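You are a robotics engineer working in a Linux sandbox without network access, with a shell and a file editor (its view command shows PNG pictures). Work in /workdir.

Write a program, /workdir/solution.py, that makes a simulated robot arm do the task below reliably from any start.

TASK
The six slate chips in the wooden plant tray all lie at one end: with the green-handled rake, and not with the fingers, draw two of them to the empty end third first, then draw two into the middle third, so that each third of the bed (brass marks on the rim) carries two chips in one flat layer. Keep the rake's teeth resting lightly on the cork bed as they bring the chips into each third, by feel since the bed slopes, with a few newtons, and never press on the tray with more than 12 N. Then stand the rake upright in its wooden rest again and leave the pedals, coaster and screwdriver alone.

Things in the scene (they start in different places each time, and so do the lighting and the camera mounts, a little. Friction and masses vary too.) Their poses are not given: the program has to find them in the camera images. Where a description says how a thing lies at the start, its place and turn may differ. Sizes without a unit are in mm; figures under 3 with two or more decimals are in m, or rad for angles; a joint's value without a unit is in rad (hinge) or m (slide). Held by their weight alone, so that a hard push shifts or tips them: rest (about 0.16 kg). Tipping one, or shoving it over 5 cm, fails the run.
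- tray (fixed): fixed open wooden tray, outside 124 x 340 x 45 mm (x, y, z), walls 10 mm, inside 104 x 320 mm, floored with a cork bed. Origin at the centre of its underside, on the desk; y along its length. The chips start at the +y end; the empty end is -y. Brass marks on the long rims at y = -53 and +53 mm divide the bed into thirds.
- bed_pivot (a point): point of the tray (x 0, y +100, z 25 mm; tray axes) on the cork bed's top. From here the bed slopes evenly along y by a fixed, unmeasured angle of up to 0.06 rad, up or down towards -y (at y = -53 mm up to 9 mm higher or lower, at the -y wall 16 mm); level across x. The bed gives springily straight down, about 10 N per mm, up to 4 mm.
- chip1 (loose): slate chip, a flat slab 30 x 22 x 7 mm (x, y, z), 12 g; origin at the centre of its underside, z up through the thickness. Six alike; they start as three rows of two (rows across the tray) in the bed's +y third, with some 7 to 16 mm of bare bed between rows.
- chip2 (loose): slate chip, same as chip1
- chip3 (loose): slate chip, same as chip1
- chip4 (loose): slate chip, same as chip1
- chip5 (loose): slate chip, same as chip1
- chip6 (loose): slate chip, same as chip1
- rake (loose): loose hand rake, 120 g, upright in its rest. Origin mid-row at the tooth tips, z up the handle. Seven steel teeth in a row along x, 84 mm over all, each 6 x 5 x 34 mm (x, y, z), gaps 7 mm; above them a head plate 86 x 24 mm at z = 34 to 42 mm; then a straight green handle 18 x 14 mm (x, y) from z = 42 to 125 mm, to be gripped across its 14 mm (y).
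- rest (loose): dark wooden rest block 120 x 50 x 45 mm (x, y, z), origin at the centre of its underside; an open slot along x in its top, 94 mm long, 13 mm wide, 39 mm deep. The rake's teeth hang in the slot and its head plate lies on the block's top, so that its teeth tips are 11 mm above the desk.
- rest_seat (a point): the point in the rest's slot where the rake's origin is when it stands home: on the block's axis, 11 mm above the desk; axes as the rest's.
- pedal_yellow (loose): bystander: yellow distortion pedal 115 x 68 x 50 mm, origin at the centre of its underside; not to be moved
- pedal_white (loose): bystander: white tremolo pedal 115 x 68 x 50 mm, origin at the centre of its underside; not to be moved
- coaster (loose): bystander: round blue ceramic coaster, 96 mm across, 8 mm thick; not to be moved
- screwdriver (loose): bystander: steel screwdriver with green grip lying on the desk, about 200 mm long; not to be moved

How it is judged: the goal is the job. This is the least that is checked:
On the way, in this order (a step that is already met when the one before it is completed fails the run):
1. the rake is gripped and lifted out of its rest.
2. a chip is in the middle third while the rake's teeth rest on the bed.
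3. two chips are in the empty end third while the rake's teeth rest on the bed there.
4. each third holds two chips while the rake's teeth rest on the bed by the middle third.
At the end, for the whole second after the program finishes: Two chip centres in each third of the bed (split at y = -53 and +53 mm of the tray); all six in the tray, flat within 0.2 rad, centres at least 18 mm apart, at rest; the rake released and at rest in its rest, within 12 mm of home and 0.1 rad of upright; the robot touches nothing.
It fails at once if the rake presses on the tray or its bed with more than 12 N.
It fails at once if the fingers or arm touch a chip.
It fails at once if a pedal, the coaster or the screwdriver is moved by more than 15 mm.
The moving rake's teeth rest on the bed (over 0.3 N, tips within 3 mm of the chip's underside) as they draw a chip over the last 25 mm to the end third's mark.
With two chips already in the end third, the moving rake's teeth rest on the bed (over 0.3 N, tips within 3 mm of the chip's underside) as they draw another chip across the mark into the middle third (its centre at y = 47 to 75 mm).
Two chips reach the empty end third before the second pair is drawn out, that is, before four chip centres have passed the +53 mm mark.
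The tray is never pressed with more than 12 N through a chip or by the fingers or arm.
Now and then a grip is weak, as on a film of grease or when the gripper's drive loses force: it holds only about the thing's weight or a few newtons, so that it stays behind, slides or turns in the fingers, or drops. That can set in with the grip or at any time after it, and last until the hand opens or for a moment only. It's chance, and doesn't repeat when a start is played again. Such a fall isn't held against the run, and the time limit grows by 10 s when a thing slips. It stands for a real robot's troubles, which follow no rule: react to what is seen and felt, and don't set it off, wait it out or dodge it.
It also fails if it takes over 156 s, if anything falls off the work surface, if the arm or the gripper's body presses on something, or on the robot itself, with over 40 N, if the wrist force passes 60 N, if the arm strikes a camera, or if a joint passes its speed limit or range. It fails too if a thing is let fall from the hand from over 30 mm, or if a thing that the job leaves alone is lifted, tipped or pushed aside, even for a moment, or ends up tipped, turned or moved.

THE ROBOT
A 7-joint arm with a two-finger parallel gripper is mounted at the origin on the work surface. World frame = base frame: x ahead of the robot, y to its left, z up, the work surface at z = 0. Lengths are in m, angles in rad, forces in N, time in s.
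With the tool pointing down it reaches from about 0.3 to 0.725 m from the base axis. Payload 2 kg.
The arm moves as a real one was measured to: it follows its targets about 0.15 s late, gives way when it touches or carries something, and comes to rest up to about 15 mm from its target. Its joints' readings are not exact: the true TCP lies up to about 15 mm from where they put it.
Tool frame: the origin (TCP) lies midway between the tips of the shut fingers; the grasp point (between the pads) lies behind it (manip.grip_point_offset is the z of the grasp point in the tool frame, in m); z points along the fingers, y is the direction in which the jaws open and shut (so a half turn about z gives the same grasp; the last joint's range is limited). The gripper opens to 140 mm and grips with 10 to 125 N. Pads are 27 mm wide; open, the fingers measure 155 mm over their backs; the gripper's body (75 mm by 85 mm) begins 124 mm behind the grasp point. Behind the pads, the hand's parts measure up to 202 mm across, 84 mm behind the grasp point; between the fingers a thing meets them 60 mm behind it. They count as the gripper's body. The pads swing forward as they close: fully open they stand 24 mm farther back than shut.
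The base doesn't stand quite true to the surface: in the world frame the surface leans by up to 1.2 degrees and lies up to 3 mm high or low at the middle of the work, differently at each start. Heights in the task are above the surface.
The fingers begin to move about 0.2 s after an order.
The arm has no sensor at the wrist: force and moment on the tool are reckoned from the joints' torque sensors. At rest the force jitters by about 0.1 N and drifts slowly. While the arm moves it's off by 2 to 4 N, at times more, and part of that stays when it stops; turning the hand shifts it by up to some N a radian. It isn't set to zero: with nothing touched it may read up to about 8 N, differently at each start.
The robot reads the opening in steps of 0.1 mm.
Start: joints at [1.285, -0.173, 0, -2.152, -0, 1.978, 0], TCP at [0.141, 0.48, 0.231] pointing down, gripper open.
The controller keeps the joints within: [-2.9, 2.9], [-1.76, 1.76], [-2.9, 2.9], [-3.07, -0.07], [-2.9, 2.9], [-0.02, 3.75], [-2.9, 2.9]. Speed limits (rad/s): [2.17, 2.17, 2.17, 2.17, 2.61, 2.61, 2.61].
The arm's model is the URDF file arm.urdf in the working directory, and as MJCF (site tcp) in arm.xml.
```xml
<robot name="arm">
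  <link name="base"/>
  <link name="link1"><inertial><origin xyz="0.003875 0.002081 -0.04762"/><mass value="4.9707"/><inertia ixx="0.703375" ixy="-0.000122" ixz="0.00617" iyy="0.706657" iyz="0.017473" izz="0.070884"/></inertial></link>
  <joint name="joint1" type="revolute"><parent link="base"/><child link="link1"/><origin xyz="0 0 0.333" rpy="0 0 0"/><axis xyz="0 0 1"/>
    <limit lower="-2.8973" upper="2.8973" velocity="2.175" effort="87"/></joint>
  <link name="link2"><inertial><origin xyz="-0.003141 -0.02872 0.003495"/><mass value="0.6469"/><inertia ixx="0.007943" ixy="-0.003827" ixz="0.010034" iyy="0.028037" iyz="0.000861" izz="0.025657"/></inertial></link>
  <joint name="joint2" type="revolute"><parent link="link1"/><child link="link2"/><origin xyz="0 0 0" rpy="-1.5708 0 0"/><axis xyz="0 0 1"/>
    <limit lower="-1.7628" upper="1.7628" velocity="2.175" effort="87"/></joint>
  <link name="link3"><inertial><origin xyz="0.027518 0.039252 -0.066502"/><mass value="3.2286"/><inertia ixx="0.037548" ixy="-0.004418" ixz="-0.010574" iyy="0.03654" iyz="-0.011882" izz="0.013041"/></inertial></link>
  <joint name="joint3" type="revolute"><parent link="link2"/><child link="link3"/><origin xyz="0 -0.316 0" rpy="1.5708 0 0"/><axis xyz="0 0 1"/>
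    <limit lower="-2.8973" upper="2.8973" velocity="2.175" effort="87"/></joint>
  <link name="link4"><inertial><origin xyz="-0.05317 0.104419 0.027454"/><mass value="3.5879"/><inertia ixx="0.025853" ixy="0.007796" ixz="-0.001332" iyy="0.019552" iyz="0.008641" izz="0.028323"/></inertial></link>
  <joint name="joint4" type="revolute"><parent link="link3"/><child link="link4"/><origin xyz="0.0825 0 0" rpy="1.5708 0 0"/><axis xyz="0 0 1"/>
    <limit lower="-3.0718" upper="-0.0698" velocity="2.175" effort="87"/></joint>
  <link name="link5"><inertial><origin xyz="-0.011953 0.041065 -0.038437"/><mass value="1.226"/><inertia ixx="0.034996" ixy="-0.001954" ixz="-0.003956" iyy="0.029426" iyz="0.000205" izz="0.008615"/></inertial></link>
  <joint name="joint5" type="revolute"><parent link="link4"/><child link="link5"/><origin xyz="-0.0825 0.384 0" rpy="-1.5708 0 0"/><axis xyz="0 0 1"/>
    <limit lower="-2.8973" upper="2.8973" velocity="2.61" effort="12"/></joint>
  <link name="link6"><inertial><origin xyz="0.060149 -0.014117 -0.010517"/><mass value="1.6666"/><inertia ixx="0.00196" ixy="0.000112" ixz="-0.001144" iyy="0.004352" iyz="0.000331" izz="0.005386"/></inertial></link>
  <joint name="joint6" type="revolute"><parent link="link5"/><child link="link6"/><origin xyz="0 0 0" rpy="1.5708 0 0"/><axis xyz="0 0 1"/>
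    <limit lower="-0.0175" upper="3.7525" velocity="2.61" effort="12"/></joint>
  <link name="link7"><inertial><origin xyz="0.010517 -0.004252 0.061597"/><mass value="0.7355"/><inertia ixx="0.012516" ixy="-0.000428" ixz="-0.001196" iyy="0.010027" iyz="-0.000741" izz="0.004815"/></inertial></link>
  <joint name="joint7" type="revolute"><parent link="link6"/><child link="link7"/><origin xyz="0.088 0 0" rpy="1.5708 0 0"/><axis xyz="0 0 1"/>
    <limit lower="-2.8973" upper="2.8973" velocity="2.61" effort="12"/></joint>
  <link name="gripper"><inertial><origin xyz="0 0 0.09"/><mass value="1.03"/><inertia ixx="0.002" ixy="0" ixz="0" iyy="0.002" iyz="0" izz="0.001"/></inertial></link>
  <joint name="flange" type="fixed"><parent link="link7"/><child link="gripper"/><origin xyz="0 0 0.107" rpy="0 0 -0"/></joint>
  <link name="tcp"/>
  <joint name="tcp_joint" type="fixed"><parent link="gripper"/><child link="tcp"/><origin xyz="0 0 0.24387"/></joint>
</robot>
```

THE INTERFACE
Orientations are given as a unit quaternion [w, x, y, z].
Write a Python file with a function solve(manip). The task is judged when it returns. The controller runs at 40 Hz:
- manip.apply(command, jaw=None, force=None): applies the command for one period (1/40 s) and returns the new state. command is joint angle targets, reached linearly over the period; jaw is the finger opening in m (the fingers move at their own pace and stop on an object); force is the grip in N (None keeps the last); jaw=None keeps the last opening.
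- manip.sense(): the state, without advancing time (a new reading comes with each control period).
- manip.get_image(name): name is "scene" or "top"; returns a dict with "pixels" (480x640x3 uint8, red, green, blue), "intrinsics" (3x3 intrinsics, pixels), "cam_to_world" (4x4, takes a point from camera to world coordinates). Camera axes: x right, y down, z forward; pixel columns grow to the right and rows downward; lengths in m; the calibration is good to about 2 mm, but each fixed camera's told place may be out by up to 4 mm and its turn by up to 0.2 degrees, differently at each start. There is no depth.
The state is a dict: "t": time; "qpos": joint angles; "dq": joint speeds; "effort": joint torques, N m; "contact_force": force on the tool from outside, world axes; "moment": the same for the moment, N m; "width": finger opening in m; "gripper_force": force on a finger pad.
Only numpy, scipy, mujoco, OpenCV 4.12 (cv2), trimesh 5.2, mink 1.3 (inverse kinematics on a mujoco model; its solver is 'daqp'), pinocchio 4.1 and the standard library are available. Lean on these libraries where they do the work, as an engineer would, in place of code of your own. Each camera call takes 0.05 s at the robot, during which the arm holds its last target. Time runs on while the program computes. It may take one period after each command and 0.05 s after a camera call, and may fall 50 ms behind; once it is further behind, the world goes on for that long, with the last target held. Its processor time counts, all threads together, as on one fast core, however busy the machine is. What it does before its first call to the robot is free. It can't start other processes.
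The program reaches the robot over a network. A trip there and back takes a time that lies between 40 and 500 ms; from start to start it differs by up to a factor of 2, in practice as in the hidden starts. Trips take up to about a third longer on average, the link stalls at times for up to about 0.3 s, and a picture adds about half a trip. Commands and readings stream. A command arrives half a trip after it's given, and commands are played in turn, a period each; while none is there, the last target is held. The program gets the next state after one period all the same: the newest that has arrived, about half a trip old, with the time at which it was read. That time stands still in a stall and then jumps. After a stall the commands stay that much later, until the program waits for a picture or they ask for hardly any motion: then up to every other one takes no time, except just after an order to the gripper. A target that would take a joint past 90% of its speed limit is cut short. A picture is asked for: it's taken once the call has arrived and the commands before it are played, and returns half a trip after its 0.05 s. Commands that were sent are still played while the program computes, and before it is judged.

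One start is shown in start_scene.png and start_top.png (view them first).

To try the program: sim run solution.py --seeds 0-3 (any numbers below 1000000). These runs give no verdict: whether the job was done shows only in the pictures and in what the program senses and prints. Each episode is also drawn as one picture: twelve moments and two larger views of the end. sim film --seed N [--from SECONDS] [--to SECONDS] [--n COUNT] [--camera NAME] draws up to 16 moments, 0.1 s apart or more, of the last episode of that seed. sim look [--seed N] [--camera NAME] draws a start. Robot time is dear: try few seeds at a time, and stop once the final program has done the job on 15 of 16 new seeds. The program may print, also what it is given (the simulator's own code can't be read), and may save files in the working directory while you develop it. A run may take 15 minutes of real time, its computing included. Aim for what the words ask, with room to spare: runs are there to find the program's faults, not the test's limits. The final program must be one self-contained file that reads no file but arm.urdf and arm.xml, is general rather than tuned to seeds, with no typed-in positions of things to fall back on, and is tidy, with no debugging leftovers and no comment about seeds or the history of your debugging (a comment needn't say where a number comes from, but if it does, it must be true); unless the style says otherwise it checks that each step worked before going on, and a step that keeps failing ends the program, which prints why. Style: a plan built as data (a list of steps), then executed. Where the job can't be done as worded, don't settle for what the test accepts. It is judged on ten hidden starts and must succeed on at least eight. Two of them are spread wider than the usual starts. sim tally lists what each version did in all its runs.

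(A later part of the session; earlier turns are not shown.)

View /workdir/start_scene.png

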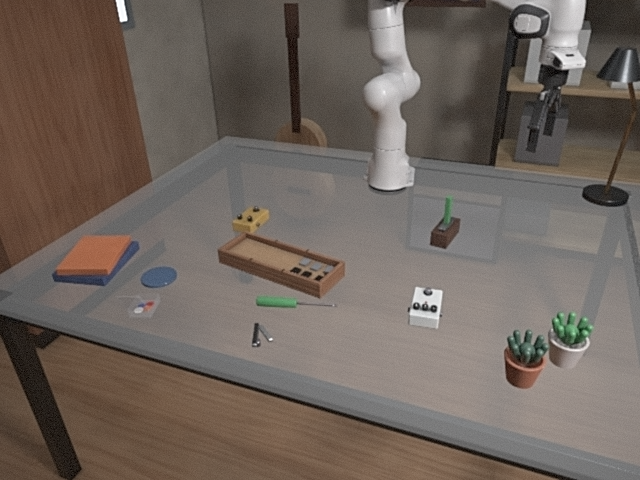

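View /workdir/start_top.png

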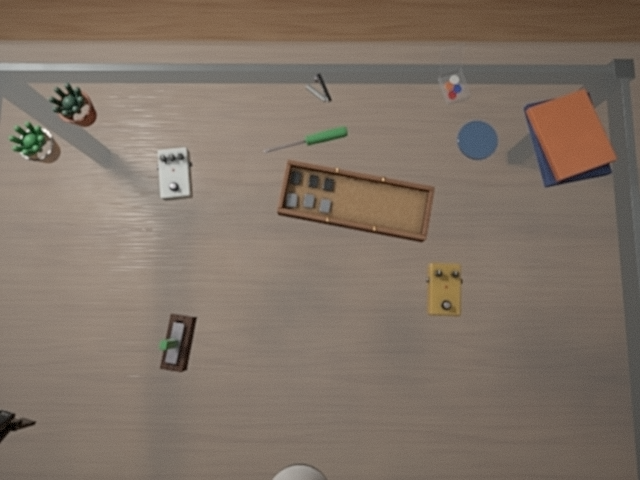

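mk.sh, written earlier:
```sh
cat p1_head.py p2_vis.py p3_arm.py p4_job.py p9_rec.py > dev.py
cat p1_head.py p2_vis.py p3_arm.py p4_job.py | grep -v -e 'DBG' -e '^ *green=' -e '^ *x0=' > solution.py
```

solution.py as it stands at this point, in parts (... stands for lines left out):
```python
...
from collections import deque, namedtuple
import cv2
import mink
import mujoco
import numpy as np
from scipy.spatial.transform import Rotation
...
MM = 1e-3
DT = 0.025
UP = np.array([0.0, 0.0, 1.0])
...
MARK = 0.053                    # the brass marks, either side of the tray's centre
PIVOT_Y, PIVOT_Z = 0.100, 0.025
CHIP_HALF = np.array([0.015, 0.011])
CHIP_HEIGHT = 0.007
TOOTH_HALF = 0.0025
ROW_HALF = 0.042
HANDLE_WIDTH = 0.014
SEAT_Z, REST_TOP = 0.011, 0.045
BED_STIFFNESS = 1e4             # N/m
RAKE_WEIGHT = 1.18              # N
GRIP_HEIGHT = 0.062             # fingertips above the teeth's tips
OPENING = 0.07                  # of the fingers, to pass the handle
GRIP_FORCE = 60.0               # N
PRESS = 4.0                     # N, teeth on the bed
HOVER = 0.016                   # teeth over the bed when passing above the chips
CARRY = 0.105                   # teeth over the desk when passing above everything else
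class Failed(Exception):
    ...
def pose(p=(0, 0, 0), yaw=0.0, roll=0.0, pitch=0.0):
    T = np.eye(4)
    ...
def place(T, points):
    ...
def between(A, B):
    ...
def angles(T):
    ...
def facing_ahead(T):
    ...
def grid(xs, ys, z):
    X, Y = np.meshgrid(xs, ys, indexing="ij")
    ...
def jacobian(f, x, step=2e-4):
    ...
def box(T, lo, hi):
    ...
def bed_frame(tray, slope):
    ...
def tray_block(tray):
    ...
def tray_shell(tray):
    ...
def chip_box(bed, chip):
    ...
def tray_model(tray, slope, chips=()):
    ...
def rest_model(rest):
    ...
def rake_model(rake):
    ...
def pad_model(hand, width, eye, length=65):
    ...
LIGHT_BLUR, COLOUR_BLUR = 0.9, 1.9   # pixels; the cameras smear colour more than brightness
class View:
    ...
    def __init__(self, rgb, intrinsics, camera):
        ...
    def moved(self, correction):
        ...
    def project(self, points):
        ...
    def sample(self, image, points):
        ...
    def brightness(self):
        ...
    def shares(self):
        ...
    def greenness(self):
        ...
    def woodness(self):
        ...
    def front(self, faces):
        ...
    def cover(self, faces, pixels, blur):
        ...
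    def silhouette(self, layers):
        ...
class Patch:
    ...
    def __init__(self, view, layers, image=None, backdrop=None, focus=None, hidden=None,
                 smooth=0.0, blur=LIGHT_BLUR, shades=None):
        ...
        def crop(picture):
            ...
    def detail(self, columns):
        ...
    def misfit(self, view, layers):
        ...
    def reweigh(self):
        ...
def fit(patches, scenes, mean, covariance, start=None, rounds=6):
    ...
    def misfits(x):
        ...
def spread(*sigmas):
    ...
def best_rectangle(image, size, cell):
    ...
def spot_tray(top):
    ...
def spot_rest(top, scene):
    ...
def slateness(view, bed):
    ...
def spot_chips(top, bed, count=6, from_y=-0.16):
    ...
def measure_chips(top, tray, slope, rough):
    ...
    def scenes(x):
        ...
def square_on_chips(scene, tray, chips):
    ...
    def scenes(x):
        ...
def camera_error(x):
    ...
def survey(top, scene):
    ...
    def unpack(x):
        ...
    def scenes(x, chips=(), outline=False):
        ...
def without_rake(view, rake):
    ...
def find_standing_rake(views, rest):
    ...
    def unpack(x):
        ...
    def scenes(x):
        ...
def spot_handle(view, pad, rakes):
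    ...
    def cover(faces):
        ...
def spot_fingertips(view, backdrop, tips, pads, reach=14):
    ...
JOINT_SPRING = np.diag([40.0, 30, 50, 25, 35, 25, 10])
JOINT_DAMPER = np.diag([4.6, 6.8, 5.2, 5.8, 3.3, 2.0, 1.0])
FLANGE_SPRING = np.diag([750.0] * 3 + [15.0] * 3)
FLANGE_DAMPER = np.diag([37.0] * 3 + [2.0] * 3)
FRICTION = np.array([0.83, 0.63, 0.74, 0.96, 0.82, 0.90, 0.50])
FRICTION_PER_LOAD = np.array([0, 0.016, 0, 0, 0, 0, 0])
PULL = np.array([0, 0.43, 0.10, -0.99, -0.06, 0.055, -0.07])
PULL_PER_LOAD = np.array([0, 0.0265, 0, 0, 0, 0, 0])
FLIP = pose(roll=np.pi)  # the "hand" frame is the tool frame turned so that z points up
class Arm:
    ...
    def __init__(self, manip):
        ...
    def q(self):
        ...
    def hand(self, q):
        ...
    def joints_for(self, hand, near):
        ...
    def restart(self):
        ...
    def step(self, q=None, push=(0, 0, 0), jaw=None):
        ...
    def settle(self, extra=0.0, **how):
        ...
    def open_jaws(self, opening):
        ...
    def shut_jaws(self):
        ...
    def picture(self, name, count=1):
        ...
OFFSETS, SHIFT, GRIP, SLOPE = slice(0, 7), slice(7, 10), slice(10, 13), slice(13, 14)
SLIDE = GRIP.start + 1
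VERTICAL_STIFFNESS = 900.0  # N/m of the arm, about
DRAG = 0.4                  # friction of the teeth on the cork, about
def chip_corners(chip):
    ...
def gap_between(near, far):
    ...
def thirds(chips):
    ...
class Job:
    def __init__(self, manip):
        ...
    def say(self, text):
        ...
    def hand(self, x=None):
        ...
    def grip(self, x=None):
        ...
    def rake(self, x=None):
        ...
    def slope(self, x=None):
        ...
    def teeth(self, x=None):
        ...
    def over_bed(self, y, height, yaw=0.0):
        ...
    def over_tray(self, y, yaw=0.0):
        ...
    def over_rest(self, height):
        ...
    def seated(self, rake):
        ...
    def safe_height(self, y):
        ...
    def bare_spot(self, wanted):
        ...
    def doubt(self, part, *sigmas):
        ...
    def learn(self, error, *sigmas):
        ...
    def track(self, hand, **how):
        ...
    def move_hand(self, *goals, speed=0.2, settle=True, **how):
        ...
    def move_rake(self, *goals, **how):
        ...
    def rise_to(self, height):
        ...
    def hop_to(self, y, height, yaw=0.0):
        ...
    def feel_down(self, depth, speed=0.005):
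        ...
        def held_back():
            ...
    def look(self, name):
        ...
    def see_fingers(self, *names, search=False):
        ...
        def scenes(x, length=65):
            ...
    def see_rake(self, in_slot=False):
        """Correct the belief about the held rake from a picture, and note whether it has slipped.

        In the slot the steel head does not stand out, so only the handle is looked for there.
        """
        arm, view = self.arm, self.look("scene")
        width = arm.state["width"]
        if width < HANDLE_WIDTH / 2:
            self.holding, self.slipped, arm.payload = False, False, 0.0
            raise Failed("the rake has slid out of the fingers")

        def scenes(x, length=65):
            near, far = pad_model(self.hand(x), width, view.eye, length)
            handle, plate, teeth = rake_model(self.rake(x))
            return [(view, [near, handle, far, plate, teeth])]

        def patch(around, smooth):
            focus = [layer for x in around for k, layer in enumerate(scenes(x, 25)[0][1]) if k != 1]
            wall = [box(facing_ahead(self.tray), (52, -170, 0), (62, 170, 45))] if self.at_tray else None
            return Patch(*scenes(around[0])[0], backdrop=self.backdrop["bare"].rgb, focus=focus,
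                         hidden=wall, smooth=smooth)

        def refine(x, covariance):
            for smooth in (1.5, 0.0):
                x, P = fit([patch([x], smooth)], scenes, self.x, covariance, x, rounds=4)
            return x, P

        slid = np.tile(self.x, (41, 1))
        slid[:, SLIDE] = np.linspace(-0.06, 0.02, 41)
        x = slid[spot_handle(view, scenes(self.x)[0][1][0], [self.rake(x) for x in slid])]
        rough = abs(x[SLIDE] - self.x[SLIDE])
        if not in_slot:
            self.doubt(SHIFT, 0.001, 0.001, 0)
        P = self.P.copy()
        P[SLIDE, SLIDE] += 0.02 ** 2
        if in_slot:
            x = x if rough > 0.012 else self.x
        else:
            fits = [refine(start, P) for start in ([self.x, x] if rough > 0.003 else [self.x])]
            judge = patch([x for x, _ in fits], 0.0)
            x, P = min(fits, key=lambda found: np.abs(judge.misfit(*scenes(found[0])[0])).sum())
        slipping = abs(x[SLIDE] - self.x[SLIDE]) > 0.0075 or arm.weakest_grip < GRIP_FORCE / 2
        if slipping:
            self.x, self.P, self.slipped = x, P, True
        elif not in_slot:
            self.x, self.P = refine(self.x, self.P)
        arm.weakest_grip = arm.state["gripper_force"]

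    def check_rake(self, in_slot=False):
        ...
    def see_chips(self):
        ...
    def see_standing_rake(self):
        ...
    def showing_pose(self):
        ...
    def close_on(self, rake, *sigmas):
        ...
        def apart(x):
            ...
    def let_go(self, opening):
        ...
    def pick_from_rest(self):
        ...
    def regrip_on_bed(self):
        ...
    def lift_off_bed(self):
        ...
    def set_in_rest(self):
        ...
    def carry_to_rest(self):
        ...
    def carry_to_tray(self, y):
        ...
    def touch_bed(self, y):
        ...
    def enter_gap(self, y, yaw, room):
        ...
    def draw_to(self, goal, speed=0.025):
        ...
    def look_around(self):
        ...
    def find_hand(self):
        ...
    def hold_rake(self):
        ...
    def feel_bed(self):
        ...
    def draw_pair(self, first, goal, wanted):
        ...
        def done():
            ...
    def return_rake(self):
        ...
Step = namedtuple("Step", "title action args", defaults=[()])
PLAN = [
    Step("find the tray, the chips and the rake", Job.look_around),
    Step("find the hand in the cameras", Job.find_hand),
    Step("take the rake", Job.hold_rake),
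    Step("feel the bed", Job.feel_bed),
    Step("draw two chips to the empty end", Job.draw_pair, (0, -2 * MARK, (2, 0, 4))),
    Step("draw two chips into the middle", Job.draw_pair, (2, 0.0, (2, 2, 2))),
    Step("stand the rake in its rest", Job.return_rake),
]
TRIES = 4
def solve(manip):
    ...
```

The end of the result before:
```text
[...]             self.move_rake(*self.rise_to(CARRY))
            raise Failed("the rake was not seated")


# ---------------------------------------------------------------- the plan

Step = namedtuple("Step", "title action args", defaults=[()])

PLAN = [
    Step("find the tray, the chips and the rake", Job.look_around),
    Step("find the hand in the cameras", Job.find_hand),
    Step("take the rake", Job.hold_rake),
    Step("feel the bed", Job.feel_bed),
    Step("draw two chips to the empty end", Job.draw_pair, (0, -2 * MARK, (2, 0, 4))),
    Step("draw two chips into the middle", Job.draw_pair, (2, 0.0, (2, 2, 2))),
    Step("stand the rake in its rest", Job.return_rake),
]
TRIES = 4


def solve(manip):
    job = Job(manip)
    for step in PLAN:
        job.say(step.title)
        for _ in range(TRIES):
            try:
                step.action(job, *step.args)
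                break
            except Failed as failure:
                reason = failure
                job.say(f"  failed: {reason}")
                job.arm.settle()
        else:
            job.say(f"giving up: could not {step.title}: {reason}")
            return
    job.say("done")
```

```bash
cd /workdir && sed -i 's|arm.weakest_grip < GRIP_FORCE / 2|arm.weakest_grip < 0.8 * GRIP_FORCE|' p4_job.py && sh mk.sh && sed -n 358,620p solution.py
```

```bash
cd /workdir && sed -n 620,870p solution.py
```

```text
        if score[i, j] < 0.25:
            raise Failed(f"only {len(chips)} of {count} chips can be seen")
        chips.append([xs[i], ys[j], 0.0])
        score[max(i - 22, 0):i + 23, max(j - 19, 0):j + 20] = 0
    return np.array(sorted(chips, key=lambda chip: chip[1]))


def measure_chips(top, tray, slope, rough):
    """x, y, yaw of chips, in order of y. Only their colour tells the dark ones from their shadows."""
    bed = bed_frame(tray, slope)

    def scenes(x):
        return [(top, [chip_box(bed, chip) for chip in x.reshape(-1, 3)])]

    patch = Patch(*scenes(rough)[0], image=slateness(top, bed)[0], blur=COLOUR_BLUR,
                  shades=[0.5] * 5 + [1], hidden=[tray_shell(tray)])
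    x, _ = fit([patch], scenes, rough.ravel(), spread([0.003, 0.003, 0.15] * len(rough)))
    return np.array(sorted(x.reshape(-1, 3), key=lambda chip: chip[1]))


def square_on_chips(scene, tray, chips):
    """The small pan that puts the chips, as measured from above, where the scene camera sees them."""
    boxes = [chip_box(bed_frame(tray, 0), chip) for chip in chips]

    def scenes(x):
        return [(scene.moved(pose(roll=x[0], pitch=x[1])), [tray_shell(tray)] + boxes)]

    x, _ = fit([Patch(*scenes([0, 0])[0], focus=boxes)], scenes, np.zeros(2), spread(0.001, 0.001))
    return pose(roll=x[0], pitch=x[1])


def camera_error(x):
    return pose(x[:3], x[5], x[3], x[4])


def survey(top, scene):
    """Poses of the tray and the rest, and the correction that squares the scene camera with the top one."""
    def unpack(x):
        desk = pose((x[0], x[1], 0), roll=x[7], pitch=x[8])
        tray, rest = desk @ pose(yaw=x[2]), desk @ pose((x[4] - x[0], x[5] - x[1], 0), x[6])
        return tray, rest, pose(roll=x[9], pitch=x[10])

    def scenes(x, chips=(), outline=False):
        tray, rest, correction = unpack(x)
        models = ([tray_block(tray)] if outline else tray_model(tray, x[3], chips),
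                  rake_model(rest @ pose(SEAT_Z * UP))[:2] + rest_model(rest))
        return [(view, model) for view in (top, scene.moved(correction)) for model in models]

    mean = np.r_[spot_tray(top), 0, spot_rest(top, scene), np.zeros(4)]
    prior = spread(0.02, 0.02, 0.1, 0.04, 0.02, 0.02, 0.1, [0.008] * 2, [0.005] * 2)
    x = mean
    for smooth in (2.5, 1.0):
        patches = [Patch(view, model, smooth=smooth) if k % 2 else
                   Patch(view, model, image=view.woodness(), smooth=smooth, shades=[1] * 6)
                   for k, (view, model) in enumerate(scenes(x, outline=True))]
        x, _ = fit(patches, lambda x: scenes(x, outline=True), mean, prior, x, rounds=3)
    x, _ = fit([Patch(*s) for s in scenes(x)], scenes, mean, prior, x, rounds=5)
    return unpack(x)


def without_rake(view, rake):
    """The picture with the standing rake painted over."""
    mask = cv2.dilate(view.silhouette(rake_model(rake)[:2]), np.ones((5, 5), np.uint8))
    rgb = cv2.inpaint(view.rgb.round().astype(np.uint8), mask, 3, cv2.INPAINT_TELEA)
    return View(rgb.astype(np.float32), view.intrinsics, view.camera)


def find_standing_rake(views, rest):
    """Poses of the rest and of the rake standing in or on it, or None if no handle stands there."""
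    def unpack(x):
        block = rest @ pose((x[0], x[1], 0), x[2])
        return block, block @ pose(x[3:6] + SEAT_Z * UP, *x[6:])

    def scenes(x):
        block, rake = unpack(x)
        return [(view, rake_model(rake)[:2] + rest_model(block)) for view in views]

    x = mean = np.zeros(9)
    prior = spread(0.005, 0.005, 0.05, [0.005] * 3, [0.1] * 3)
    for smooth in (2.5, 1.0, 0.0):
        x, _ = fit([Patch(*scene, smooth=smooth) for scene in scenes(x)], scenes, mean, prior, x, rounds=4)
    handle = place(unpack(x)[1], np.linspace(0.06, 0.12, 8)[None, :, None] * UP)
    if all(view.sample(view.greenness(), handle).mean() > 0.25 for view in views):
        return unpack(x)
    return None


def spot_handle(view, pad, rakes):
    """Which of some rake poses best explains the green that shows beside and below the near pad."""
    r, g, b = cv2.split(view.rgb)
    light = cv2.GaussianBlur(view.brightness(), (0, 0), COLOUR_BLUR)
    green = np.clip((g - np.maximum(r, b)) / (light + 20), 0, None)
    handles = [rake_model(rake)[0] for rake in rakes]
    u, v, w, h = cv2.boundingRect(cv2.dilate(view.silhouette(handles), np.ones((9, 9), np.uint8)))
    green = green[v:v + h, u:u + w].ravel()
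    green = np.minimum(green, 0.35 * green.max())
    pixels = np.mgrid[v:v + h, u:u + w][::-1].reshape(2, -1).astype(np.float32)

    def cover(faces):
        return np.clip(view.cover(faces[view.front(faces)], pixels, COLOUR_BLUR).sum(0), 0, 1)

    clear = 1 - cover(pad)
    return np.argmax([np.corrcoef(np.minimum(cover(handle) * clear, 0.4), green)[0, 1] for handle in handles])


def spot_fingertips(view, backdrop, tips, pads, reach=14):
    """How many pixels from their expected place the black fingertips are."""
    dark = np.clip(1 - view.brightness() / (backdrop.brightness() + 1), 0, 0.5)
    inside = view.silhouette(tips).astype(np.float32)
    ring = cv2.dilate(inside, np.ones((9, 9))) * (1 - view.silhouette(pads))
    u, v, w, h = cv2.boundingRect((inside + ring > 0).astype(np.uint8))
    if inside.any() and ring.any():
        kernel = (inside / inside.sum() - ring / ring.sum())[v:v + h, u:u + w]
        area = cv2.getRectSubPix(dark, (w + 2 * reach, h + 2 * reach), (u + (w - 1) / 2, v + (h - 1) / 2))
        _, contrast, _, where = cv2.minMaxLoc(cv2.matchTemplate(area, kernel, cv2.TM_CCORR))
        if contrast > 0.15:
            return np.subtract(where, reach)
    raise Failed("the fingertips do not show in the picture")


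# ---------------------------------------------------------------- the arm

# Identified from the arm's step and sine responses: joint springs and dampers, a Cartesian
# spring and damper at the flange, and friction that is not the same in both directions.
JOINT_SPRING = np.diag([40.0, 30, 50, 25, 35, 25, 10])
JOINT_DAMPER = np.diag([4.6, 6.8, 5.2, 5.8, 3.3, 2.0, 1.0])
FLANGE_SPRING = np.diag([750.0] * 3 + [15.0] * 3)
FLANGE_DAMPER = np.diag([37.0] * 3 + [2.0] * 3)
FRICTION = np.array([0.83, 0.63, 0.74, 0.96, 0.82, 0.90, 0.50])
FRICTION_PER_LOAD = np.array([0, 0.016, 0, 0, 0, 0, 0])
PULL = np.array([0, 0.43, 0.10, -0.99, -0.06, 0.055, -0.07])
PULL_PER_LOAD = np.array([0, 0.0265, 0, 0, 0, 0, 0])

FLIP = pose(roll=np.pi)  # the "hand" frame is the tool frame turned so that z points up


class Arm:
    """Streams joint targets along a reference path, offset so that the arm follows it closely."""

    def __init__(self, manip):
        self.manip = manip
        self.model = mujoco.MjModel.from_xml_path("arm.xml")
        self.data = mujoco.MjData(self.model)
        self.flange = self.model.body("gripper").id
        self.solver = mink.Configuration(self.model)
        self.reach = mink.FrameTask("tcp", "site", position_cost=1.0, orientation_cost=0.3)
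        self.elbow = mink.PostureTask(self.model, cost=[0, 0, 1, 0, 0, 0, 0])
        self.limits = [mink.ConfigurationLimit(self.model, min_distance_from_limits=0.05)]
        self.state = manip.sense()
        self.reference, self.speed = self.q.copy(), np.zeros(7)
        self.lag = 0.8      # s from giving a command to reading its effect
        self.payload = 0.0  # N
        self.weakest_grip = np.inf
        self.moving_forces = deque([self.state["contact_force"][2]], maxlen=120)

    @property
    def q(self):
        return np.asarray(self.state["qpos"])

    def hand(self, q):
        self.data.qpos[:] = q
        mujoco.mj_kinematics(self.model, self.data)
        T = np.eye(4)
        T[:3, :3], T[:3, 3] = self.data.site_xmat[0].reshape(3, 3), self.data.site_xpos[0]
        return T @ FLIP

    def joints_for(self, hand, near):
        """Inverse kinematics, leaving joint 3 as it is."""
        self.solver.update(near)
        self.elbow.set_target(near)
        self.reach.set_target(mink.SE3.from_matrix(hand @ FLIP))
        for _ in range(3):
            velocity = mink.solve_ik(self.solver, [self.reach, self.elbow], 1.0, "daqp",
                                     damping=1e-6, limits=self.limits)
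            self.solver.integrate_inplace(velocity, 1.0)
        if np.abs(self.reach.compute_error(self.solver)).max() > 0.002:
            raise Failed("the hand cannot reach the place it needs")
        return self.solver.q

    def restart(self):
        """Begin the next path where the joints came to rest."""
        self.reference, self.speed = self.q.copy(), np.zeros(7)

    def step(self, q=None, push=(0, 0, 0), jaw=None):
        """One period, taking the reference to q with the rake's teeth exerting the force push."""
        q = self.reference if q is None else q
        speed = (q - self.reference) / DT
        acceleration = np.clip((speed - self.speed) / DT, -3, 3)
        teeth = place(self.hand(q), -GRIP_HEIGHT * UP)
        mujoco.mj_forward(self.model, self.data)
        J, J_teeth, inertia = np.zeros((6, 7)), np.zeros((3, 7)), np.zeros(7)
        mujoco.mj_jacBody(self.model, self.data, J[:3], J[3:], self.flange)
        mujoco.mj_jac(self.model, self.data, J_teeth, None, teeth, self.flange)
        mujoco.mj_mulM(self.model, self.data, inertia, acceleration)
        load = np.abs(self.data.qfrc_bias)
        torque = (inertia + (JOINT_DAMPER + J.T @ FLANGE_DAMPER @ J) @ speed
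                  + (FRICTION + FRICTION_PER_LOAD * load) * np.clip(speed / 0.002, -1, 1)
                  - (PULL + PULL_PER_LOAD * load) + J_teeth.T @ (push + self.payload * UP))
        target = q + np.linalg.solve(JOINT_SPRING + J.T @ FLANGE_SPRING @ J, torque)
        self.reference, self.speed = q, speed
        before = self.state["t"]
        self.state = self.manip.apply(target, jaw, GRIP_FORCE)
        if self.state["t"] > before and np.abs(self.state["dq"]).max() > 0.012:
            self.moving_forces.append(self.state["contact_force"][2])
        self.weakest_grip = min(self.weakest_grip, self.state["gripper_force"])

    def settle(self, extra=0.0, **how):
        """Hold until the readings have caught up and the joints and fingers are still."""
        for _ in range(int((self.lag + extra) / DT)):
            self.step(**how)
        for _ in range(12):
            before = self.state
            for _ in range(5):
                self.step(**how)
            if (self.state["t"] - before["t"] > 0.08 and np.abs(self.q - before["qpos"]).max() < 4e-4
                    and abs(self.state["width"] - before["width"]) < 3e-4):
                break

    def open_jaws(self, opening):
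        self.restart()
        self.settle(0.4, jaw=opening)

    def shut_jaws(self):
        """The last of the way slowly, so that the pads do not knock the handle."""
        self.restart()
        for opening in np.linspace(0.028, 0.012, 16):
            self.step(jaw=opening)
        self.settle(0.3, jaw=0.0)

    def picture(self, name, count=1):
        shots = [self.manip.get_image(name) for _ in range(count)]
        self.state = self.manip.sense()
        rgb = np.mean([shot["pixels"] for shot in shots], 0, dtype=np.float32)
        return View(rgb, np.asarray(shots[0]["intrinsics"]), np.asarray(shots[0]["cam_to_world"]))


# ---------------------------------------------------------------- the job

# The filter's state: errors of the joint readings, a shift between robot and cameras,
# the rake's x, z and pitch in the hand, and the bed's slope.
OFFSETS, SHIFT, GRIP, SLOPE = slice(0, 7), slice(7, 10), slice(10, 13), slice(13, 14)
SLIDE = GRIP.start + 1

VERTICAL_STIFFNESS = 900.0  # N/m of the arm, about
DRAG = 0.4                  # friction of the teeth on the cork, about


def chip_corners(chip):
    signs = np.array([[1, 1], [1, -1], [-1, 1], [-1, -1]])
    return (signs * CHIP_HALF) @ pose(yaw=chip[2])[:2, :2].T + chip[:2]


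def gap_between(near, far):
    """y, yaw and room on each side of the best place for the teeth between two sets of chips."""
    near, far = (np.concatenate([chip_corners(chip) for chip in chips]) for chips in (near, far))
    options = []
    for yaw in np.linspace(-0.06, 0.06, 13):
        across = np.array([-np.sin(yaw), np.cos(yaw)])
        lo, hi = (near @ across).max(), (far @ across).min()
        room = min((hi - lo) / 2 - TOOTH_HALF, 0.006)
        options.append((lo + TOOTH_HALF + room, yaw, room))
    return max(options, key=lambda option: option[2] - 0.005 * abs(option[1]))
```

```text


def thirds(chips):
    """How many chips lie in the empty end's, the middle and the full end's third."""
    return tuple(int(n) for n in np.histogram(chips[:, 1], [-1, -MARK, MARK, 1])[0])


class Job:
    def __init__(self, manip):
        self.arm = Arm(manip)
        self.x = np.zeros(14)
        self.P = spread([0.015] * 7, [0.004] * 3, [0.001] * 3, 0.04)
        self.belief_at_rest = None  # x and P as they were when the hand was last at the rest
        self.tray = self.rest = self.chips = None
        self.scene_turn = self.chips_turn = np.eye(4)  # corrections of the scene camera's aim
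        self.backdrop = {}
        self.force_zero = 0.0
        self.standing = None        # the rake's pose while it is known to stand in its rest
        self.holding = self.slipped = self.regripped = False
        self.at_tray = self.bed_felt = self.has_drawn = self.chips_known = False

    def say(self, text):
        print(f"{self.arm.state['t']:6.1f} s  {text}")

    # ---- what is believed

    def hand(self, x=None):
        x = self.x if x is None else x
        T = self.arm.hand(self.arm.q + x[OFFSETS])
        T[:3, 3] += x[SHIFT]
        return T

    def grip(self, x=None):
        """The rake's pose in the hand. It twists about a point 20 mm up the pads."""
        along, slide, twist = (self.x if x is None else x)[GRIP]
        return pose((along, 0, slide + 0.02), pitch=twist) @ pose(-(GRIP_HEIGHT + 0.02) * UP)

    def rake(self, x=None):
        return self.hand(x) @ self.grip(x)

    def slope(self, x=None):
        return (self.x if x is None else x)[SLOPE].item()

    def teeth(self, x=None):
        """The middle of the teeth's tips: x, y in the tray, and height over the bed."""
        p = between(self.tray, self.rake(x))[:3, 3]
        return p - (PIVOT_Z + self.slope(x) * (p[1] - PIVOT_Y)) * UP

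    def over_bed(self, y, height, yaw=0.0):
        """Pose of the rake upright on the tray's centre line, its teeth so high over the bed."""
        z = PIVOT_Z + self.slope() * (y - PIVOT_Y) + height
        return facing_ahead(self.tray @ pose((0, y, z), yaw))

    def over_tray(self, y, yaw=0.0):
        return facing_ahead(self.tray @ pose((0, y, CARRY), yaw))

    def over_rest(self, height):
        """Pose of the rake upright, so high over its seat."""
        return facing_ahead(self.rest @ pose((SEAT_Z + height) * UP))

    def seated(self, rake):
        """The rake's pose, with the height and uprightness that it has when its head lies on the rest."""
        x, y, _ = between(self.over_rest(0), rake)[:3, 3]
        return self.over_rest(0) @ pose((x, y, 0))

    def safe_height(self, y):
        """A height over the bed at y that surely is clear of it."""
        ahead = y - self.teeth()[1]
        _, H = jacobian(lambda x: self.teeth(x)[2:] - self.slope(x) * ahead, self.x)
        return 0.003 + 2.5 * np.sqrt((H @ self.P @ H.T).item())

    def bare_spot(self, wanted):
        """The y nearest to the wanted one where the teeth can come down well clear of all chips."""
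        ys = np.arange(-0.13, 0.13, 0.005)
        ys = ys[np.abs(ys[:, None] - self.chips[:, 1]).min(1) > 0.028]
        return ys[np.abs(ys - wanted).argmin()]

    def doubt(self, part, *sigmas):
        self.P[part, part] += spread(*sigmas)

    def learn(self, error, *sigmas):
        """Kalman update with the knowledge that error(x) is zero."""
        r, H = jacobian(lambda x: np.atleast_1d(error(x)), self.x)
        gain = self.P @ H.T @ np.linalg.inv(H @ self.P @ H.T + spread(*sigmas))
        self.x, self.P = self.x - gain @ r, self.P - gain @ H @ self.P

    # ---- moving

    def track(self, hand, **how):
        q = self.arm.joints_for(pose(-self.x[SHIFT]) @ hand, self.arm.reference + self.x[OFFSETS])
        self.arm.step(q - self.x[OFFSETS], **how)

    def move_hand(self, *goals, speed=0.2, settle=True, **how):
        """Through the goals, stopping at each. Long moves swing round the base."""
        self.arm.restart()
        start = self.hand()
        for goal in goals:
            turn = Rotation.from_matrix(start[:3, :3].T @ goal[:3, :3]).as_rotvec()
            a, b = complex(*start[:2, 3]), complex(*goal[:2, 3])
            length = np.linalg.norm(goal[:3, 3] - start[:3, 3])
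            count = int(max(0.4 + length / speed, 1.8 * np.sqrt(np.linalg.norm(turn))) / DT)
            for u in np.arange(1, count + 1) / count:
                u = u ** 3 * (10 - 15 * u + 6 * u * u)
                xy = a * (b / a) ** u if abs(b - a) > 0.25 else a + (b - a) * u
                T = pose((xy.real, xy.imag, start[2, 3] + (goal[2, 3] - start[2, 3]) * u))
                T[:3, :3] = start[:3, :3] @ Rotation.from_rotvec(turn * u).as_matrix()
                self.track(T, **how)
            start = goal
        if settle:
            self.arm.settle()

    def move_rake(self, *goals, **how):
        self.move_hand(*[goal @ np.linalg.inv(self.grip()) for goal in goals], **how)

    def rise_to(self, height):
        """Waypoints (one or none) that take the rake straight up to a height over the desk."""
        rake = self.rake()
        short = height - between(self.tray, rake)[2, 3]
        return [pose(short * UP) @ rake] if short > 0.005 else []

    def hop_to(self, y, height, yaw=0.0):
        """Take the rake, which is in or over the tray, above the chips to a place over the bed."""
        _, y_now, height_now = self.teeth()
        way = [self.over_bed(y_now, HOVER)] if height_now < HOVER - 0.003 else []
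        if abs(y - y_now) > 0.005 and max(height, HOVER) < height_now - 0.02:
            way.append(self.over_bed(y, height_now, yaw))
        elif abs(y - y_now) > 0.005 and height < HOVER:
            way.append(self.over_bed(y, HOVER, yaw))
        self.move_rake(*way, self.over_bed(y, height, yaw), speed=0.12)

    def feel_down(self, depth, speed=0.005):
        """Lower the hand until the rake meets something; returns the force, or 0 if it met nothing.

        The force reading wanders as the arm moves, so it only helps to stop early. Contact is
        confirmed by how far the springy arm is held back.
        """
        arm = self.arm
        arm.restart()
        self.force_zero = np.mean(arm.moving_forces)
        start, gone = self.hand(), 0.0

        def held_back():
            return self.hand()[2, 3] - (start[2, 3] - gone)

        while gone < depth:
            felt = 0.0
            while gone < depth:
                gone += speed * DT
                self.track(pose(-gone * UP) @ start)
                felt += 0.25 * (arm.state["contact_force"][2] - self.force_zero - felt)
                sprung = VERTICAL_STIFFNESS * (held_back() - speed * arm.lag)
                if sprung > 1.8 - np.clip(0.5 * (felt - 1), 0, 2):
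                    break
            arm.settle()
            if held_back() > 1.5 * MM:
                return VERTICAL_STIFFNESS * held_back()
        return 0.0

    # ---- looking

    def look(self, name):
        view = self.arm.picture(name)
        if name == "scene":
            view = view.moved(self.scene_turn @ self.chips_turn if self.at_tray else self.scene_turn)
        return view

    def see_fingers(self, *names, search=False):
        """Correct the belief about the empty hand from pictures of its fingertips."""
        views = [self.look(name) for name in names]
        backdrops = [self.backdrop[name] for name in names]
        width = self.arm.state["width"]

        def scenes(x, length=65):
            return [(view, pad_model(self.hand(x), width, view.eye, length)) for view in views]

        self.doubt(SHIFT, [0.001] * 3)
        x = self.x.copy()
        if search:
            moves = [spot_fingertips(view, backdrop, tips, pads) for backdrop, (view, tips), (_, pads)
                     in zip(backdrops, scenes(x, 25), scenes(x))]
            rates = [jacobian(view.project, self.hand()[:3, 3])[1] for view in views]
            x[SHIFT] += np.linalg.lstsq(np.vstack(rates), np.hstack(moves), rcond=None)[0]
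        for smooth in (1.2, 0.0):
            patches = [Patch(view, pads, view.brightness(), backdrop.brightness(), tips, smooth=smooth)
                       for backdrop, (view, pads), (_, tips) in zip(backdrops, scenes(x), scenes(x, 22))]
            x, P = fit(patches, scenes, self.x, self.P, x, rounds=4)
        self.x, self.P = x, P

    def see_rake(self, in_slot=False):
        """Correct the belief about the held rake from a picture, and note whether it has slipped.

        In the slot the steel head does not stand out, so only the handle is looked for there.
        """
        arm, view = self.arm, self.look("scene")
        width = arm.state["width"]
        if width < HANDLE_WIDTH / 2:
            self.holding, self.slipped, arm.payload = False, False, 0.0
            raise Failed("the rake has slid out of the fingers")

        def scenes(x, length=65):
            near, far = pad_model(self.hand(x), width, view.eye, length)
            handle, plate, teeth = rake_model(self.rake(x))
            return [(view, [near, handle, far, plate, teeth])]

        def patch(around, smooth):
            focus = [layer for x in around for k, layer in enumerate(scenes(x, 25)[0][1]) if k != 1]
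            wall = [box(facing_ahead(self.tray), (52, -170, 0), (62, 170, 45))] if self.at_tray else None
            return Patch(*scenes(around[0])[0], backdrop=self.backdrop["bare"].rgb, focus=focus,
                         hidden=wall, smooth=smooth)

        def refine(x, covariance):
            for smooth in (1.5, 0.0):
                x, P = fit([patch([x], smooth)], scenes, self.x, covariance, x, rounds=4)
            return x, P

        slid = np.tile(self.x, (41, 1))
        slid[:, SLIDE] = np.linspace(-0.06, 0.02, 41)
        x = slid[spot_handle(view, scenes(self.x)[0][1][0], [self.rake(x) for x in slid])]
        rough = abs(x[SLIDE] - self.x[SLIDE])
        if not in_slot:
            self.doubt(SHIFT, 0.001, 0.001, 0)
        P = self.P.copy()
        P[SLIDE, SLIDE] += 0.02 ** 2
        if in_slot:
            x = x if rough > 0.012 else self.x
        else:
            fits = [refine(start, P) for start in ([self.x, x] if rough > 0.003 else [self.x])]
            judge = patch([x for x, _ in fits], 0.0)
            x, P = min(fits, key=lambda found: np.abs(judge.misfit(*scenes(found[0])[0])).sum())
        slipping = abs(x[SLIDE] - self.x[SLIDE]) > 0.0075 or arm.weakest_grip < 0.8 * GRIP_FORCE
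        if slipping:
            self.x, self.P, self.slipped = x, P, True
        elif not in_slot:
            self.x, self.P = refine(self.x, self.P)
        arm.weakest_grip = arm.state["gripper_force"]

    def check_rake(self, in_slot=False):
        self.see_rake(in_slot)
        if self.slipped:
            raise Failed(f"the grip is weak or has slipped (by {abs(self.x[SLIDE]) / MM:.0f} mm)")

    def see_chips(self):
        """Swing the arm out of the top camera's way and measure all six chips."""
        ends = place(self.tray, [[0, 0.17, 0], [0, -0.17, 0]])
        bearing = np.arctan2(ends[:, 1], ends[:, 0]).max() + 0.15
        aside = self.over_tray(0)
        aside[:2, 3] = min(np.hypot(*self.tray[:2, 3]), 0.58) * np.array([np.cos(bearing), np.sin(bearing)])
        self.move_rake(*self.rise_to(CARRY), aside, settle=False)
        self.at_tray = False
        top = self.look("top")
        rough = spot_chips(top, bed_frame(self.tray, self.slope()))
```

```bash
cd /workdir && sim run solution.py --seeds 100-103 2>&1 | cut -c1-200
```

```text
seed 100: ran (105.32 s, 3.17 s of it while the program computed)
  peaks (forces smoothed over 0.04 s; joint_speed as a share of its limit): {'wrist_N': 6.24, 'joint_speed': 0.32}
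  printed:
       0.0 s  find the tray, the chips and the rake
       2.9 s  find the hand in the cameras
       8.0 s  take the rake
      16.8 s  feel the bed
      35.7 s    the bed slopes by +0.070 rad
      35.7 s  draw two chips to the empty end
      57.2 s    drawn with 3.8 N on the bed
      63.4 s    chips at y = [-104, -104, 105, 105, 144, 145] mm
      63.4 s  draw two chips into the middle
      81.1 s    drawn with 3.9 N on the bed
      86.9 s    chips at y = [-104, -104, 2, 3, 144, 145] mm
      86.9 s  stand the rake in its rest
     103.6 s    the rake stands 4 mm from home and 0.02 rad from upright
     103.6 s  done
seed 101: ran (21.57 s, 2.42 s of it while the program computed)
  peaks (forces smoothed over 0.04 s; joint_speed as a share of its limit): {'wrist_N': 0.07, 'joint_speed': 0.0}
  printed:
       0.0 s  find the tray, the chips and the rake
       3.3 s    failed: the six chips do not all show at one end of the tray
       8.2 s    failed: the six chips do not all show at one end of the tray
      13.2 s    failed: the six chips do not all show at one end of the tray
      18.2 s    failed: the six chips do not all show at one end of the tray
      19.8 s  giving up: could not find the tray, the chips and the rake: the six chips do not all show at one end of the tray
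seed 102: ran (121.92 s, 2.9 s of it while the program computed)
  peaks (forces smoothed over 0.04 s; joint_speed as a share of its limit): {'wrist_N': 6.71, 'joint_speed': 0.52}
  printed:
       0.0 s  find the tray, the chips and the rake
       2.8 s  find the hand in the cameras
       9.6 s  take the rake
      18.3 s    failed: the grip is weak or has slipped (by 0 mm)
      31.5 s  feel the bed
      50.2 s    the bed slopes by +0.033 rad
      50.2 s  draw two chips to the empty end
      70.8 s    drawn with 3.8 N on the bed
      77.2 s    chips at y = [-106, -105, 105, 106, 142, 144] mm
      77.2 s  draw two chips into the middle
      94.6 s    drawn with 4.2 N on the bed
     100.6 s    chips at y = [-106, -105, -1, -1, 142, 144] mm
     100.6 s  stand the rake in its rest
     120.2 s    the rake stands 4 mm from home and 0.03 rad from upright
     120.2 s  done
seed 103: ran (111.04 s, 3.45 s of it while the program computed)
  peaks (forces smoothed over 0.04 s; joint_speed as a share of its limit): {'wrist_N': 7.82, 'joint_speed': 0.61}
  printed:
       0.0 s  find the tray, the chips and the rake
       3.2 s  find the hand in the cameras
      10.0 s  take the rake
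      19.1 s  feel the bed
      38.0 s    the bed slopes by +0.067 rad
      38.0 s  draw two chips to the empty end
      59.4 s    drawn with 4.0 N on the bed
      66.1 s    chips at y = [-106, -106, 104, 108, 142, 143] mm
      66.1 s  draw two chips into the middle
      84.2 s    drawn with 4.3 N on the bed
      90.2 s    chips at y = [-106, -105, 0, 1, 141, 143] mm
      90.2 s  stand the rake in its rest
     109.4 s    the rake stands 2 mm from home and 0.01 rad from upright
     109.4 s  done
seed 100 drawn, picture: /workdir/pics/film_41_100.png
seed 101 drawn, picture: /workdir/pics/film_41_101.png
seed 102 drawn, picture: /workdir/pics/film_41_102.png
seed 103 drawn, picture: /workdir/pics/film_41_103.png
4 run
```

```bash
cd /workdir && sim look --seed 101 --camera top; sim look --seed 101 --camera scene; cat p9_rec.py; cat rp.py bench.py; ls logs | wc -l
```

View /workdir/pics/film_41_101.png

```text
picture: /workdir/pics/look_3.png
picture: /workdir/pics/look_4.png

import pickle, os, traceback, time as _time
np.set_printoptions(precision=3,suppress=True,linewidth=170)
REC=dict(log=[],shots=[],fits=[],draw=[])
def DBG(job,scenes,names):
    for n,(v,l) in zip(names,scenes): REC['fits'].append(dict(t=job.arm.state['t'],name=n,rgb=v.rgb.astype(np.uint8),K=v.intrinsics,cam=v.camera,layers=l,x=job.x.copy(),P=job.P.copy(),state=job.arm.state))
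def DBG2(job,*a): REC['draw'].append(np.r_[job.arm.state['t'],a,job.teeth(),angles(between(job.tray,job.rake()))])
def DBG3(job,t): job.say(t)
class Rec:
    def __init__(s,m): s.m=m
    def sense(s): return s.m.sense()
    def apply(s,q,jaw=None,force=None):
        r=s.m.apply(q,jaw,force); REC['log'].append(dict(r,cmd=q,ref=s.job.arm.reference,jaw=jaw)); return r
    def get_image(s,n):
        r=s.m.get_image(n); REC['shots'].append((n,r,s.m.sense())); return r
_Job=Job
class Job(_Job):
    def __init__(s,m): m.job=s; super().__init__(m)
_solve=solve
def solve(manip):
    m=Rec(manip)
    try: _solve(m)
    except Exception: print(traceback.format_exc())
    j=m.job; REC['job']={k:getattr(j,k,None) for k in ('tray','rest','scene_turn','x','P','chips')}
    f='logs/r_%.0f_%.0f.pkl'%(j.tray[0,3]*1e2,j.rest[1,3]*1e2); print(f); pickle.dump(REC,open(f,'wb'))

INJECT=[]
def _hook(name,call,delay,n,fake):
    orig=getattr(Job,name); cnt=[0]
    def f(s,*a,**k):
        cnt[0]+=1
        if cnt[0]==call: s.arm.manip.inj=[delay,n,fake]; s.say(f'INJECT {name} {delay} {n} {fake}')
        return orig(s,*a,**k)
    setattr(Job,name,f)
_apply=Rec.apply
def _inj(s,q,jaw=None,force=None):
    i=getattr(s,'inj',None)
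    if i:
        i[0]-=1
        if i[0]<=0 and i[1]>=0: jaw=0.016 if i[1]>0 else 0.0; i[1]-=1
    r=_apply(s,q,jaw,force)
    if i and i[2] and i[0]<=0: r=dict(r,gripper_force=58.)
    if i and i[1]<0 and i[0]<-200: s.inj=None
    return r
Rec.apply=_inj
import sys,pickle,glob
from dbg import *
from multiprocessing import Pool
src=''.join(open(f).read() for f in ('p1_head.py','p2_vis.py','p3_arm.py','p4_job.py'))
def run(a,verbose=False):
    f,subs=a; s=src
    for a,b in subs:
        assert a in s,a; s=s.replace(a,b)
    GL=[]; G={'DBG':lambda *a:None,'DBG3':lambda j,t:t.startswith('  green') and GL.append([float(t.split()[k]) for k in (1,3)])}; exec(s,G); R=pickle.load(open(f'logs/{f}.pkl','rb')); shots=list(R['shots'])
    class M:
        st=shots[0][2]
        def sense(m): return m.st
        def get_image(m,n):
            k,r,m.st=shots.pop(0); assert k==n; return r
    j=G['Job'](M()); j.look_around(); j.see_fingers('top','scene',search=True); j.see_fingers('scene'); an=G['angles']; bt=G['between']
    L=R['log']; k=next(i for i,l in enumerate(L) if l['gripper_force']>30 and l['width']>.01); j.arm.state=L[k+5]; j.arm.set_jaws=lambda w:0
    j.close_on(j.over_rest(0),.001,.0005,.005); D=np.array(R['draw']); ends=list(D[np.r_[np.diff(D[:,0])>3,True],0]) if len(D) else []
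    out=[]; pend=None; row=0; first=True; sl=[]; lastt=0
    while shots and .012<shots[0][2]['width']<.015:
        n,_,st=shots[0]; 
        if ends and st['t']>ends[0]:
            e=ends.pop(0); ys=[]
            for l in L:
                if e<l['t']<e+1.5: j.arm.state=l; ys.append((j.teeth()[1],an(bt(j.tray,j.rake()))[2]))
            pend=min(ys)
        j.arm.state=st; p=j.teeth()
        if n=='top':
            top=j.look('top'); ch=G['measure_chips'](top,j.tray,j.slope(),G['spot_chips'](top,G['bed_frame'](j.tray,j.slope())))[2*row:2*row+2]; row+=1
            out+=[(ch[:,1].mean()+.0135-pend[0]-.0012)*1e3,((ch[1,1]-ch[0,1])/(ch[1,0]-ch[0,0])-pend[1])*40]; continue
        j.at_tray=abs(p[0])<.02 and abs(p[1])<.17
        if j.at_tray and first: j.doubt(G['SHIFT'],[.0015]*3); first=False
        if not j.at_tray and not first: break
        if f[0]=='w' and abs(p[1])>.1525: out+=[(np.sign(p[1])*(.1575+.0012)-p[1])*1e3,0]; shots.pop(0); continue
        if f[0]=='w' and abs(p[0])>.007: shots.pop(0); continue
        x0=j.x.copy(); j.arm.weakest_grip=60; j.slipped=False; j.see_rake(not j.at_tray); sl.append(int(j.slipped))
        F=min(R['fits'],key=lambda F:abs(F['t']-st['t'])); x1=j.x; j.x=F['x']; tr=j.tray; j.tray=R['job']['tray']; h=j.teeth()[2]; j.x=x1; j.tray=tr
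        if j.at_tray and h<.005: j.learn(lambda x:j.teeth(x)[2]+.0004,.0003)
    return np.array(out),j.x,sum(sl),np.array(GL)
FILES=['r_54_22','w_54_23','r_65_36','r_45_33','w_45_33','r_65_37','r_61_-23','r_60_-33']
def table(name,subs,show=False):
    with Pool(4) as p: r=p.map(run,[(f,subs) for f in FILES])
    b=np.array([o[0][:4] for o in r]); print(f'{name:12s} b',b[:,[0,2]].mean(1).round(1),'rms %.2f'%np.sqrt((b[:,[0,2]]**2).mean()),'yaw*40',b[:,[1,3]].mean(1).round(1),'slips',[o[2] for o in r])
    if show:
        for o in r: print('     ',(o[1]*1e3).round(0),'\n          green',o[3][:,0].round(0),'loose',o[3][:,1])
if __name__=='__main__':
    table('base',[],1)
import sys,pickle,glob
from dbg import *
exec(''.join(open(f).read() for f in ('p1_head.py','p2_vis.py','p3_arm.py','p4_job.py')))
def DBG(*a):pass
def DBG3(*a):pass
def load(f):
    R=pickle.load(open(f,'rb')); shots=list(R['shots'])
    class M:
        st=shots[0][2]
        def sense(m): return m.st
        def get_image(m,n):
            k,r,m.st=shots.pop(0); return r
    j=Job(M()); j.look_around(); mk=lambda r:View(r['pixels'].astype('f'),r['intrinsics'],r['cam_to_world'])
    sh=[(n,mk(r),s) for n,r,s in R['shots']]; sh=sh[4:]
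    # draws: ends
    D=np.array(R['draw']); ends=list(D[np.r_[np.diff(D[:,0])>3,True],0]); L=R['log']
    tops=[(v,s) for n,v,s in sh if n=='top' and .012<s['width']<.015]
    held=[(v.moved(j.scene_turn@j.chips_turn),s) for n,v,s in sh if n=='scene' and .012<s['width']<.015]
    j.x=min(R['fits'],key=lambda F:abs(F['t']-ends[0]))['x'].copy(); j.x[GRIP][[0,2]]=0
    # level by the contact during the draws
    ys=[];zs=[]
    for e in ends:
        for l in L[::8]:
            if e-3.5<l['t']<e: j.arm.state=l; p=j.teeth(); ys.append(p[1]); zs.append(p[2]+.0004)
    a,b=np.polyfit(np.array(ys)-.1,zs,1); j.x[13]+=a; j.x[9]-=b
    truth=[]
    for k,e in enumerate(ends):
        ymin=9
        for l in L:
            if e<l['t']<e+1.5: j.arm.state=l; ymin=min(ymin,j.teeth()[1])
        ch=measure_chips(tops[k][0],j.tray,j.slope(),spot_chips(tops[k][0],bed_frame(j.tray,j.slope()))); truth.append(ch[2*k:2*k+2,1].mean()+.0135-ymin)
    pics=[]
    for v,s in held:
        j.arm.state=s; p=j.teeth()
        if abs(p[0])<.02 and p[2]<.03 and p[1]>-.02: pics.append((v,s))
    return j,truth,pics,[(v,s) for v,s in held]
def variant(j,v,s,parts,luma=False,maskplate=False,length=25,blur=.9,gamma=1):
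    j.arm.state=s; w=s['width']; ex,ey=j.tray[:3,0],j.tray[:3,1]
    def sc(d,length=65):
        x=j.x.copy(); x[SHIFT]+=d[0]*ex+d[1]*ey; near,far=pad_model(j.hand(x),w,v.eye,length); h,p,t=rake_model(j.rake(x)); return [(v,[near,h,far,p,t])]
    d=np.zeros(2); back=j.backdrop['bare']
    for sm in (1.2,0):
        l=sc(d,length)[0][1]; hid=[box(facing_ahead(j.tray),(52,-170,0),(62,170,45))]
        if maskplate:
            x=j.x.copy(); x[SHIFT]+=d[0]*ex+d[1]*ey; hid.append(box(j.rake(x),(-46,-15,31),(46,15,44)))
        im,bk=(v.brightness(),back.brightness()) if luma else (v.rgb,back.rgb)
        im,bk=[128*(a/128)**gamma for a in (im,bk)]
        P=Patch(*sc(d)[0],image=im,backdrop=bk,focus=[l[k] for k in parts],hidden=hid,smooth=sm,blur=blur)
        d,_=fit([P],sc,np.zeros(2),spread(.004,.004),d)
    return d
if __name__=='__main__':
    np.set_printoptions(precision=1)
    data=[load(f'logs/{f}.pkl') for f in ('r_54_22','r_65_36','r_45_33','r_65_37','r_61_-23','r_60_-33')]
    print('truth',[np.round(np.array(t)*1e3,1) for _,t,_,_ in data])
    for name,kw in dict(all=dict(parts=[0,2,3,4]),all_luma=dict(parts=[0,2,3,4],luma=1),pads=dict(parts=[0,2]),pads_luma=dict(parts=[0,2],luma=1),noplate=dict(parts=[0,2,4],maskplate=1),noplate_luma=dict(parts=[0,2,4],maskplate=1,luma=1),padsonly=dict(parts=[0,2],maskplate=1,luma=1),padsonly_g=dict(parts=[0,2],maskplate=1,luma=1,gamma=2),all_g=dict(parts=[0,2,3,4],luma=1,gamma=2),all_g5=dict(parts=[0,2,3,4],luma=1,gamma=.5),pads_b=dict(parts=[0,2],luma=1,blur=.6),all_b=dict(parts=[0,2,3,4],luma=1,blur=.6)).items():
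        o=[np.array([variant(j,v,s,**kw) for v,s in pics])*1e3-[0,t[1]*1e3] for j,t,pics,_ in data]
        print(f'{name:14s} y',np.array([a[:,1].mean() for a in o]),'sd',np.array([a[:,1].std() for a in o]),'x',np.array([a[:,0].mean() for a in o]),'sd',np.array([a[:,0].std() for a in o]))
28
```

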